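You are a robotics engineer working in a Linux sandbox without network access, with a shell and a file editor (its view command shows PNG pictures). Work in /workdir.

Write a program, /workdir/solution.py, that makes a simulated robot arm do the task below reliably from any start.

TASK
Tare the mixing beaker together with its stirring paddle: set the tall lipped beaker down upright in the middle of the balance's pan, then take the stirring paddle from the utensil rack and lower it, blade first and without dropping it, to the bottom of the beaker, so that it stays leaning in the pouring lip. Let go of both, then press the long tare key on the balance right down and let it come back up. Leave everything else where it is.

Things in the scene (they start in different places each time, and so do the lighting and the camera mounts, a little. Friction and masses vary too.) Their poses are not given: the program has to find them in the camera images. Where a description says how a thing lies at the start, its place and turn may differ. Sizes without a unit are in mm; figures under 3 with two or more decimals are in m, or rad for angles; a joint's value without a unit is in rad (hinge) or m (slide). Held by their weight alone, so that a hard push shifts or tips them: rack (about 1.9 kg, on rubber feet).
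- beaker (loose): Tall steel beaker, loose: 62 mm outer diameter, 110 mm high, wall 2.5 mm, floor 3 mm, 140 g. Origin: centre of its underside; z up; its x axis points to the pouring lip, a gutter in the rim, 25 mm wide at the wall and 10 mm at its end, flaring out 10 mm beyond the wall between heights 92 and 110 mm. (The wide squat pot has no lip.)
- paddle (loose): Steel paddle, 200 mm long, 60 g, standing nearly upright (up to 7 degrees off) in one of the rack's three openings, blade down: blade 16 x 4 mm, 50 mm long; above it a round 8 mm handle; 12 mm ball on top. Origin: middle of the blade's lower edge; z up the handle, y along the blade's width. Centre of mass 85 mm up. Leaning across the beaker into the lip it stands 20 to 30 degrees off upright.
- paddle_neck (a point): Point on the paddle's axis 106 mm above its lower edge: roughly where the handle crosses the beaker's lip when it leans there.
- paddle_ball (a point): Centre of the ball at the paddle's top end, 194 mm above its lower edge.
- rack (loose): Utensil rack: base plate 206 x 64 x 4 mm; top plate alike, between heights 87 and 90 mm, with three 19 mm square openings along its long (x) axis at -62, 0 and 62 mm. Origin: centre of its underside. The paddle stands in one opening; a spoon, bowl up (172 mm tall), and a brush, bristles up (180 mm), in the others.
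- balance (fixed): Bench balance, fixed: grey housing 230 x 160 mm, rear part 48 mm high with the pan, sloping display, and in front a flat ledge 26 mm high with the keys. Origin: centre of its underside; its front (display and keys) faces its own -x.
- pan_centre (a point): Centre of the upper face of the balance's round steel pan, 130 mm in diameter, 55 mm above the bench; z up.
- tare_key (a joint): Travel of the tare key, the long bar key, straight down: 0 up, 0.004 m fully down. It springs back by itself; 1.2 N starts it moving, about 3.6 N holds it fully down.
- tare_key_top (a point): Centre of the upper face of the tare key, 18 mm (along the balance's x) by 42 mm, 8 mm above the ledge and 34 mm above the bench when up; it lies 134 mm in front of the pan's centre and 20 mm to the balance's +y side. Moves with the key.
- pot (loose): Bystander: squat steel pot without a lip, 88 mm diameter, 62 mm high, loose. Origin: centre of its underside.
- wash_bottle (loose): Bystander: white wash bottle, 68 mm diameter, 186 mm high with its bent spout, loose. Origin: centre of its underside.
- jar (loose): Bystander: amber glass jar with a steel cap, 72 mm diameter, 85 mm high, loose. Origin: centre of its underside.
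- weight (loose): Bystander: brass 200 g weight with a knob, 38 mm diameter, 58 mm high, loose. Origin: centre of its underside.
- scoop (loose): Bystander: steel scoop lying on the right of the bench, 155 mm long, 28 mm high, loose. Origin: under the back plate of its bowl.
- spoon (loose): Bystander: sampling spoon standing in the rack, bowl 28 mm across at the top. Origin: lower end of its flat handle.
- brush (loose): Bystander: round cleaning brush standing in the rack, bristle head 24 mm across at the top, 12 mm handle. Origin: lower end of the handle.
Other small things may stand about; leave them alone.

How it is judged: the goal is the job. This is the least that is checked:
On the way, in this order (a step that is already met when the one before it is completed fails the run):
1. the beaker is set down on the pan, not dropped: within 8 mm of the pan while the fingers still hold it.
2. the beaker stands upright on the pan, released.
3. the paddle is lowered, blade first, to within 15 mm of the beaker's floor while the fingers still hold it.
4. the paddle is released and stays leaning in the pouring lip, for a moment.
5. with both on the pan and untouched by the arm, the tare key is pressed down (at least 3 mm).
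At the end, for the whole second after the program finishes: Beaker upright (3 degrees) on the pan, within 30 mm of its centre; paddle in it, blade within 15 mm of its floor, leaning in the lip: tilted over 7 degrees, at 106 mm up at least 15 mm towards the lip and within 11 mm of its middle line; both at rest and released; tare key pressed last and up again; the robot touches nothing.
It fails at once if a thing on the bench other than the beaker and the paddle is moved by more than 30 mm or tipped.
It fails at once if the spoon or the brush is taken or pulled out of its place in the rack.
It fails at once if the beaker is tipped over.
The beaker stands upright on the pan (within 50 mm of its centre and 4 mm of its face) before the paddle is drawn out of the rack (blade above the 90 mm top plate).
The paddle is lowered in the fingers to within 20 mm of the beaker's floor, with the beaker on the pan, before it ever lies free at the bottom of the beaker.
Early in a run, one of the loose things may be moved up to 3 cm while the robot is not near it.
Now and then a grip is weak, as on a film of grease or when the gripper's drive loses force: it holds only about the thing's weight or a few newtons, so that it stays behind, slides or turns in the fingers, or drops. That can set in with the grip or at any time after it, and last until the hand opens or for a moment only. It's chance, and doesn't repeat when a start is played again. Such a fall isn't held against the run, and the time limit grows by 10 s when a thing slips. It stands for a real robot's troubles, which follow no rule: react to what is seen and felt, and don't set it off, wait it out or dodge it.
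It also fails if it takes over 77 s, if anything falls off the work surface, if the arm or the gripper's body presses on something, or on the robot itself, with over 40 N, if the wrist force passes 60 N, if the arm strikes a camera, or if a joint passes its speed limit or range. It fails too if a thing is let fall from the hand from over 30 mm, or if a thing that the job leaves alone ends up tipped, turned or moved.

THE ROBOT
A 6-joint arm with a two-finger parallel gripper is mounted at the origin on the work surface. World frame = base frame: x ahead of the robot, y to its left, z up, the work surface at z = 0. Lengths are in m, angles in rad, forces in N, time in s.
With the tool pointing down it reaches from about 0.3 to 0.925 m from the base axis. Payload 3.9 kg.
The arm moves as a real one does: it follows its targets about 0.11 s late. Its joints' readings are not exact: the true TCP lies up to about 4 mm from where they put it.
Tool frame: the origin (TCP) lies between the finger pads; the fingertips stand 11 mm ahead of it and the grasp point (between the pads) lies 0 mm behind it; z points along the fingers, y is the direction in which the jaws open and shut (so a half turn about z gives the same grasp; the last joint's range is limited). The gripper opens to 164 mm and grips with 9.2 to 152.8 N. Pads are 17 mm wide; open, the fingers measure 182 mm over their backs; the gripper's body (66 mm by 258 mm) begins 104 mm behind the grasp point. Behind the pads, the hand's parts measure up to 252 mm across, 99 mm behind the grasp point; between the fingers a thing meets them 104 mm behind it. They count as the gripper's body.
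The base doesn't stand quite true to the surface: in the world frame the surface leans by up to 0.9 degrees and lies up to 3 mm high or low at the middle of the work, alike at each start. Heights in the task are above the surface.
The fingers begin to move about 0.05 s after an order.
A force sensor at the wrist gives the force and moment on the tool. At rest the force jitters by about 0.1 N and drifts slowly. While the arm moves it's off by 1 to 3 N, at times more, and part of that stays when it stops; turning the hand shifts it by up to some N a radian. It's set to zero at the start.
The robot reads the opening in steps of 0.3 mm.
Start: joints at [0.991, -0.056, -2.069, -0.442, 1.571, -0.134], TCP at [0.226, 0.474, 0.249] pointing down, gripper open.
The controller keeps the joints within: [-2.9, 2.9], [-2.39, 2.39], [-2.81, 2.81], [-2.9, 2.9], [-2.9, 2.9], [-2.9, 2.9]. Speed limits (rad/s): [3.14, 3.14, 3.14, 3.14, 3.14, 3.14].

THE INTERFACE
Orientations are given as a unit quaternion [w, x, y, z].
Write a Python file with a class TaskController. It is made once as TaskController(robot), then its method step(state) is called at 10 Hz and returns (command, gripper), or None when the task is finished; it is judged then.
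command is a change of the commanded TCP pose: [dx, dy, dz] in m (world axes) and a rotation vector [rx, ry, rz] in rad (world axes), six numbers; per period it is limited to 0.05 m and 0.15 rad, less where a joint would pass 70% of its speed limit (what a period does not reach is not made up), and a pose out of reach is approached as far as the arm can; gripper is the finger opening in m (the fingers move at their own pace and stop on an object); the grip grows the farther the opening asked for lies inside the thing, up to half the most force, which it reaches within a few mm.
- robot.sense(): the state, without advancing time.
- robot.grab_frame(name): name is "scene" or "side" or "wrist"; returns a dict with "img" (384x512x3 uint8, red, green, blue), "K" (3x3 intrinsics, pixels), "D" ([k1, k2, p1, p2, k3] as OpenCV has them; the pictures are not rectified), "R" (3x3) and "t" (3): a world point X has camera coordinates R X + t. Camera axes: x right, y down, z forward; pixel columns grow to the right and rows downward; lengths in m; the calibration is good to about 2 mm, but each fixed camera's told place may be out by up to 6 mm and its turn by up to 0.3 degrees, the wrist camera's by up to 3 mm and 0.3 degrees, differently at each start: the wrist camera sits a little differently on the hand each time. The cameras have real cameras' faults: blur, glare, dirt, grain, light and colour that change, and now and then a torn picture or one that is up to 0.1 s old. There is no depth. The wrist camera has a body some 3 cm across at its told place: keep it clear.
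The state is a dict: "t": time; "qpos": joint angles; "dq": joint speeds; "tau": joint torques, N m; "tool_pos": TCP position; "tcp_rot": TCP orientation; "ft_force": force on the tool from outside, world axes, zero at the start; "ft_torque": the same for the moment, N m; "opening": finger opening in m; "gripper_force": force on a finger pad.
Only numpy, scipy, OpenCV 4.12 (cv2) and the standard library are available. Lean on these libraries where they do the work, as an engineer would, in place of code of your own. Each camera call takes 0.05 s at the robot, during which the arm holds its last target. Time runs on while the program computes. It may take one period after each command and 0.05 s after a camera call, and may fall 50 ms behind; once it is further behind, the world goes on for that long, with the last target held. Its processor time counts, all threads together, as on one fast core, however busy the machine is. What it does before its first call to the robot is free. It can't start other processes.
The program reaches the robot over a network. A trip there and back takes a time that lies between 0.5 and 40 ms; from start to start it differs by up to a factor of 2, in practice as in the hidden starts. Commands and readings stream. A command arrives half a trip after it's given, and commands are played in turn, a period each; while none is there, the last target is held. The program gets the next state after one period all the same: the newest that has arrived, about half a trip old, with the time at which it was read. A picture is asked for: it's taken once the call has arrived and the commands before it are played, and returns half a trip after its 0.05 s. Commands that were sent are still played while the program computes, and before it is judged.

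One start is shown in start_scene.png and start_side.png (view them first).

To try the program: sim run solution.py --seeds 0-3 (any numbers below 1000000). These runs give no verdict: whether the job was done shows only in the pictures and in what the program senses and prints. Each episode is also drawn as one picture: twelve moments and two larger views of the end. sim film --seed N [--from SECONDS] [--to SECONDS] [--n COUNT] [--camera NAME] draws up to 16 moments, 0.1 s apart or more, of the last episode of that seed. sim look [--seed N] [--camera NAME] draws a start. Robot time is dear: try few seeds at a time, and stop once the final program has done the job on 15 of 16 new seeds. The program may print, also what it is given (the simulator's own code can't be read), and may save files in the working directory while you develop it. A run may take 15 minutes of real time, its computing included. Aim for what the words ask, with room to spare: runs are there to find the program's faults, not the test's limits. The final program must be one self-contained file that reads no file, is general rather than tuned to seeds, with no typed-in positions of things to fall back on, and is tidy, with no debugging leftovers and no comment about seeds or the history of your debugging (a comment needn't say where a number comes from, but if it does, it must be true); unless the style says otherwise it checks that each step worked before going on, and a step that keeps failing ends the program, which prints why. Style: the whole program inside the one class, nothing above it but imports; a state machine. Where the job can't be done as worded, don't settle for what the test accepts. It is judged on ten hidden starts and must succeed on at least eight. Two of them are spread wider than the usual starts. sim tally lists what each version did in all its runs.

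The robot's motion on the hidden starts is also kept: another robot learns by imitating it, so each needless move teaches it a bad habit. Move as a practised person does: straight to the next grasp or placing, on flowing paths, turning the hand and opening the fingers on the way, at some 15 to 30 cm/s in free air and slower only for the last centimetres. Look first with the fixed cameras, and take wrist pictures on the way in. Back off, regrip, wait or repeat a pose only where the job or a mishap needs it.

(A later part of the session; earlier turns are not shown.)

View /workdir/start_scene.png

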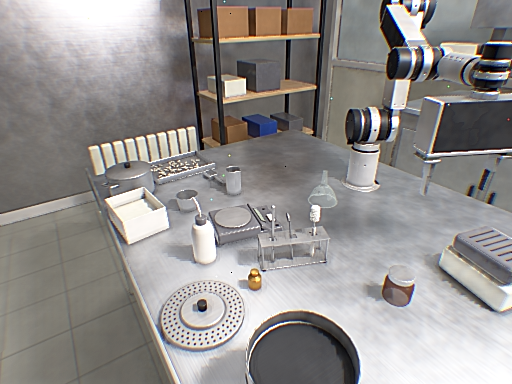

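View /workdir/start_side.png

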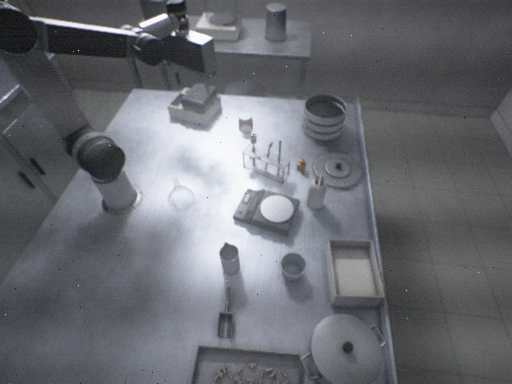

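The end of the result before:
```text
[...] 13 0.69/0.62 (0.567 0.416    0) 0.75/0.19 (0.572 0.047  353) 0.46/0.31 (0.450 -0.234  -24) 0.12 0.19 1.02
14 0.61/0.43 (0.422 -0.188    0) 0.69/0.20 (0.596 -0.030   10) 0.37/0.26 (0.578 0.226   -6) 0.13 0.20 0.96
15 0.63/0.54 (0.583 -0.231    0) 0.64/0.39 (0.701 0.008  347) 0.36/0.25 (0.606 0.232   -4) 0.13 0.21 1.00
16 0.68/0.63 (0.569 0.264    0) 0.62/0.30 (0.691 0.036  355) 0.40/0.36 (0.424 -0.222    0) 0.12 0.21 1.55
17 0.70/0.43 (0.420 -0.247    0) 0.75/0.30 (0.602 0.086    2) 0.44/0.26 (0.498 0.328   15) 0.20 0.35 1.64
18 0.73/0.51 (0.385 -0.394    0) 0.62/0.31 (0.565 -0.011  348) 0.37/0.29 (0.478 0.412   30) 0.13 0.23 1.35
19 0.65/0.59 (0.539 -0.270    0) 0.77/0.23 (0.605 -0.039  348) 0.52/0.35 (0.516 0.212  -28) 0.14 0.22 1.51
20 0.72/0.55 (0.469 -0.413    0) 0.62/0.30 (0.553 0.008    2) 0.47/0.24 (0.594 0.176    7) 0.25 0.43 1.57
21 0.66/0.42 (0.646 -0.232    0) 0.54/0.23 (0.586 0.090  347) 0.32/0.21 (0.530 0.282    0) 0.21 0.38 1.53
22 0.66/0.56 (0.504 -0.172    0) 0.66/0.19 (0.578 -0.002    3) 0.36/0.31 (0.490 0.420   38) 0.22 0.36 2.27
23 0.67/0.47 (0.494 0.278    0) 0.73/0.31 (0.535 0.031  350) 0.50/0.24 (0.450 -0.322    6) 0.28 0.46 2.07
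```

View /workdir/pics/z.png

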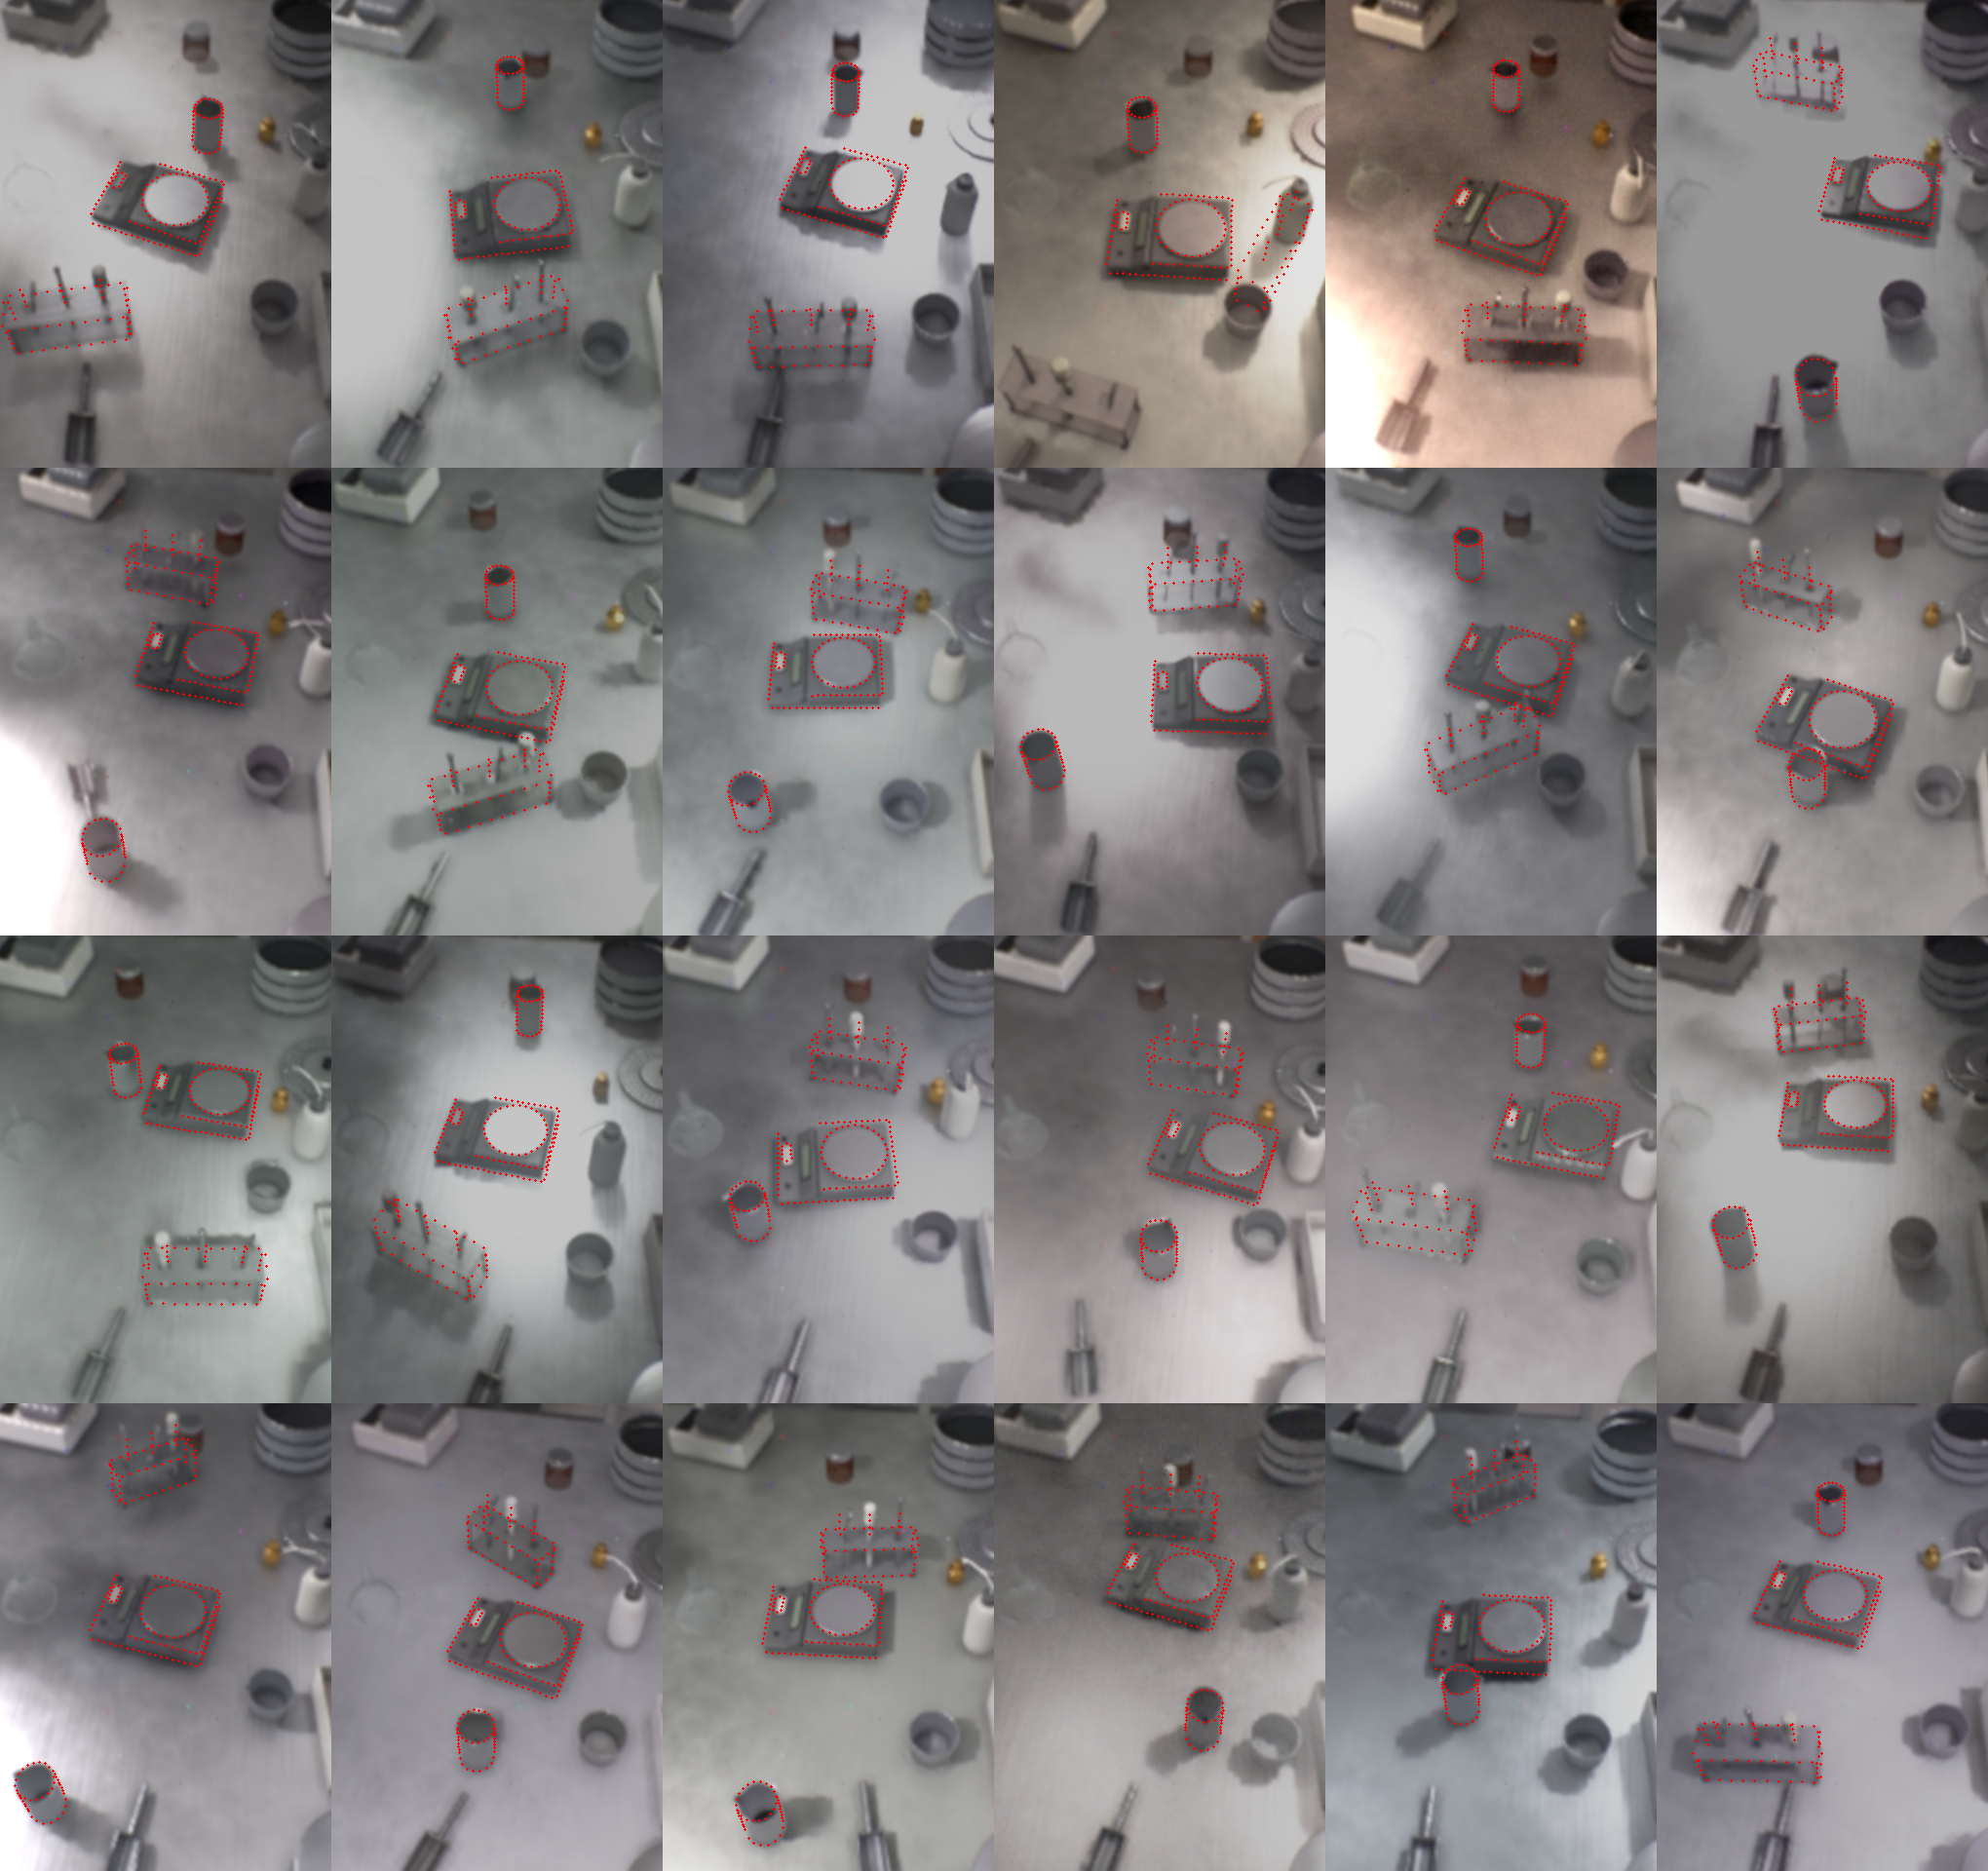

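```bash
cd /workdir; cat > dev/fly.py <<'E'
import numpy as np, pickle
from scipy.spatial.transform import Rotation as Rot
def down(y): return Rot.from_euler('z',y)*Rot.from_euler('x',np.pi)
class TaskController:
    def __init__(s, robot):
        s.r=robot; s.g=None; s.log=[]; s.fr=[]
    def step(s, st):
        s.st=st; s.log.append(st)
        if s.g is None: s.g=s.run()
        return next(s.g,None)
    def shot(s,tag,n='wrist'):
        f=s.r.grab_frame(n); f.update(name=n,tag=tag,st=s.st,st2=s.r.sense()); s.fr.append(f)
    def go(s,p,yaw,o,tag,mv=False):
        p=np.array(p);R=down(yaw); p0=s.p.copy(); R0=s.R; rv=(R*R0.inv()).as_rotvec()
        n=int(max(np.linalg.norm(p-p0)/.025,np.linalg.norm(rv)/.09,3))+1
        for i in range(n):
            d=(np.cos(np.pi*i/n)-np.cos(np.pi*(i+1)/n))/2
            yield np.r_[(p-p0)*d,rv*d],o
            if mv and i%2: s.shot('mv')
        s.p=p;s.R=R
        for i in range(3): yield np.zeros(6),o
        s.shot(tag)
    def run(s):
        f=s.r.grab_frame('scene')
        seed=min(range(24),key=lambda k:np.abs(pickle.load(open(f'/workdir/data/s{k:03d}.pkl','rb'))['f'][0]['t']-f['t']).sum())
        b,ba,r=pickle.load(open('/workdir/data/coarse.pk','rb'))[seed]
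        s.p=s.st['tool_pos'].copy(); s.R=Rot.from_quat(s.st['tcp_rot'],scalar_first=True)
        yield from s.go([b[1],b[2],.27],0,.1,'b27',True)
        yield from s.go([b[1],b[2],.15],0,.1,'b15')
        yield from s.go([b[1],b[2],.27],0,.1,'b27')
        yield from s.go([ba[1]-.1,ba[2],.27],0,.1,'ba27',True)
        yield from s.go([ba[1]-.134,ba[2],.15],0,.0,'ba15')
        yield from s.go([ba[1]-.1,ba[2],.27],0,.05,'ba27')
        c,sn=np.cos(r[3]),np.sin(r[3])
        yield from s.go([r[1]-.06*c,r[2]-.06*sn,.23],r[3],.05,'r0')
        yield from s.go([r[1],r[2],.23],r[3]+np.pi/2,.05,'r90')
        yield from s.go([r[1]+.06*sn,r[2]-.06*c,.23],r[3]+np.pi/2,.03,'r90b')
        s.shot('end','scene');s.shot('end','side')
        pickle.dump((s.log,s.fr),open(f'/workdir/data/fly{seed}.pkl','wb'))
E
sim run dev/fly.py --seeds 8-10; python3 - <<'E'
import pickle,cv2,numpy as np
rows=[]
for s in (8,9,10):
    log,fr=pickle.load(open(f'data/fly{s}.pkl','rb'))
    d={f['tag']:f for f in fr}
    rows.append(np.hstack([cv2.resize(d[t]['img'][60:240,156:376,::-1],None,fx=3,fy=3,interpolation=cv2.INTER_CUBIC) for t in('b15','ba15','r0')]))
    if s==8:
        for f in fr[:16]: print(f['tag'],f['st']['t'],f['st2']['t'],f['st']['tool_pos'].round(4),(-f['R'].T@f['t']).round(4))
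cv2.imwrite('pics/z.png',np.vstack(rows))
rows=[]
for s in (8,9,10):
    log,fr=pickle.load(open(f'data/fly{s}.pkl','rb'))
    d={f['tag']:f for f in fr}
    rows.append(np.hstack([cv2.resize(d[t]['img'][100:240,176:356,::-1],None,fx=5,fy=5,interpolation=cv2.INTER_CUBIC) for t in('r90','r90b')]))
cv2.imwrite('pics/z2.png',np.vstack(rows))
E
```

View /workdir/pics/z.png

View /workdir/pics/z2.png

```text
seed 8: ran (15.82 s)
  peaks (forces smoothed over 0.04 s; joint_speed as a share of its limit): {'wrist_N': 5.43, 'joint_speed': 0.44}
seed 9: ran (15.42 s)
  peaks (forces smoothed over 0.04 s; joint_speed as a share of its limit): {'wrist_N': 5.53, 'joint_speed': 0.43}
seed 10: ran (13.07 s)
  peaks (forces smoothed over 0.04 s; joint_speed as a share of its limit): {'wrist_N': 5.11, 'joint_speed': 0.48}
seed 8 drawn, picture: /workdir/pics/film_27_8.png
seed 9 drawn, picture: /workdir/pics/film_27_9.png
seed 10 drawn, picture: /workdir/pics/film_27_10.png
3 run
mv 0.2583 0.3167 [0.2269 0.4718 0.2498] [0.2579 0.5291 0.4723]
mv 0.5167 0.575 [0.2309 0.4582 0.25  ] [0.2633 0.5144 0.4725]
mv 0.775 0.8417 [0.2389 0.4313 0.2507] [0.2736 0.4857 0.4732]
mv 1.0417 1.1 [0.2504 0.3923 0.2519] [0.2884 0.4441 0.4743]
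mv 1.3 1.3667 [0.2651 0.3424 0.2533] [0.3071 0.3909 0.4758]
mv 1.5667 1.625 [0.2824 0.2833 0.2549] [0.3287 0.3276 0.4775]
mv 1.825 1.8833 [0.3017 0.2173 0.2567] [0.3524 0.2568 0.4792]
mv 2.0833 2.15 [0.3224 0.1467 0.2586] [0.3771 0.1807 0.4811]
mv 2.35 2.4083 [0.3426 0.074  0.2595] [0.4012 0.102  0.482 ]
mv 2.6083 2.6667 [0.3631 0.0021 0.2614] [0.4248 0.0238 0.4839]
mv 2.8667 2.9333 [ 0.3831 -0.0669  0.2635] [ 0.4469 -0.0512  0.4859]
mv 3.1333 3.1917 [ 0.4014 -0.1304  0.2653] [ 0.4665 -0.1204  0.4878]
mv 3.3917 3.45 [ 0.4176 -0.186   0.267 ] [ 0.4834 -0.1807  0.4895]
mv 3.65 3.7083 [ 0.4311 -0.2317  0.2685] [ 0.497  -0.2302  0.4909]
mv 3.9083 3.9667 [ 0.4414 -0.266   0.2696] [ 0.5071 -0.2672  0.4921]
mv 4.1667 4.2333 [ 0.4478 -0.2874  0.2702] [ 0.5132 -0.29    0.4927]
```

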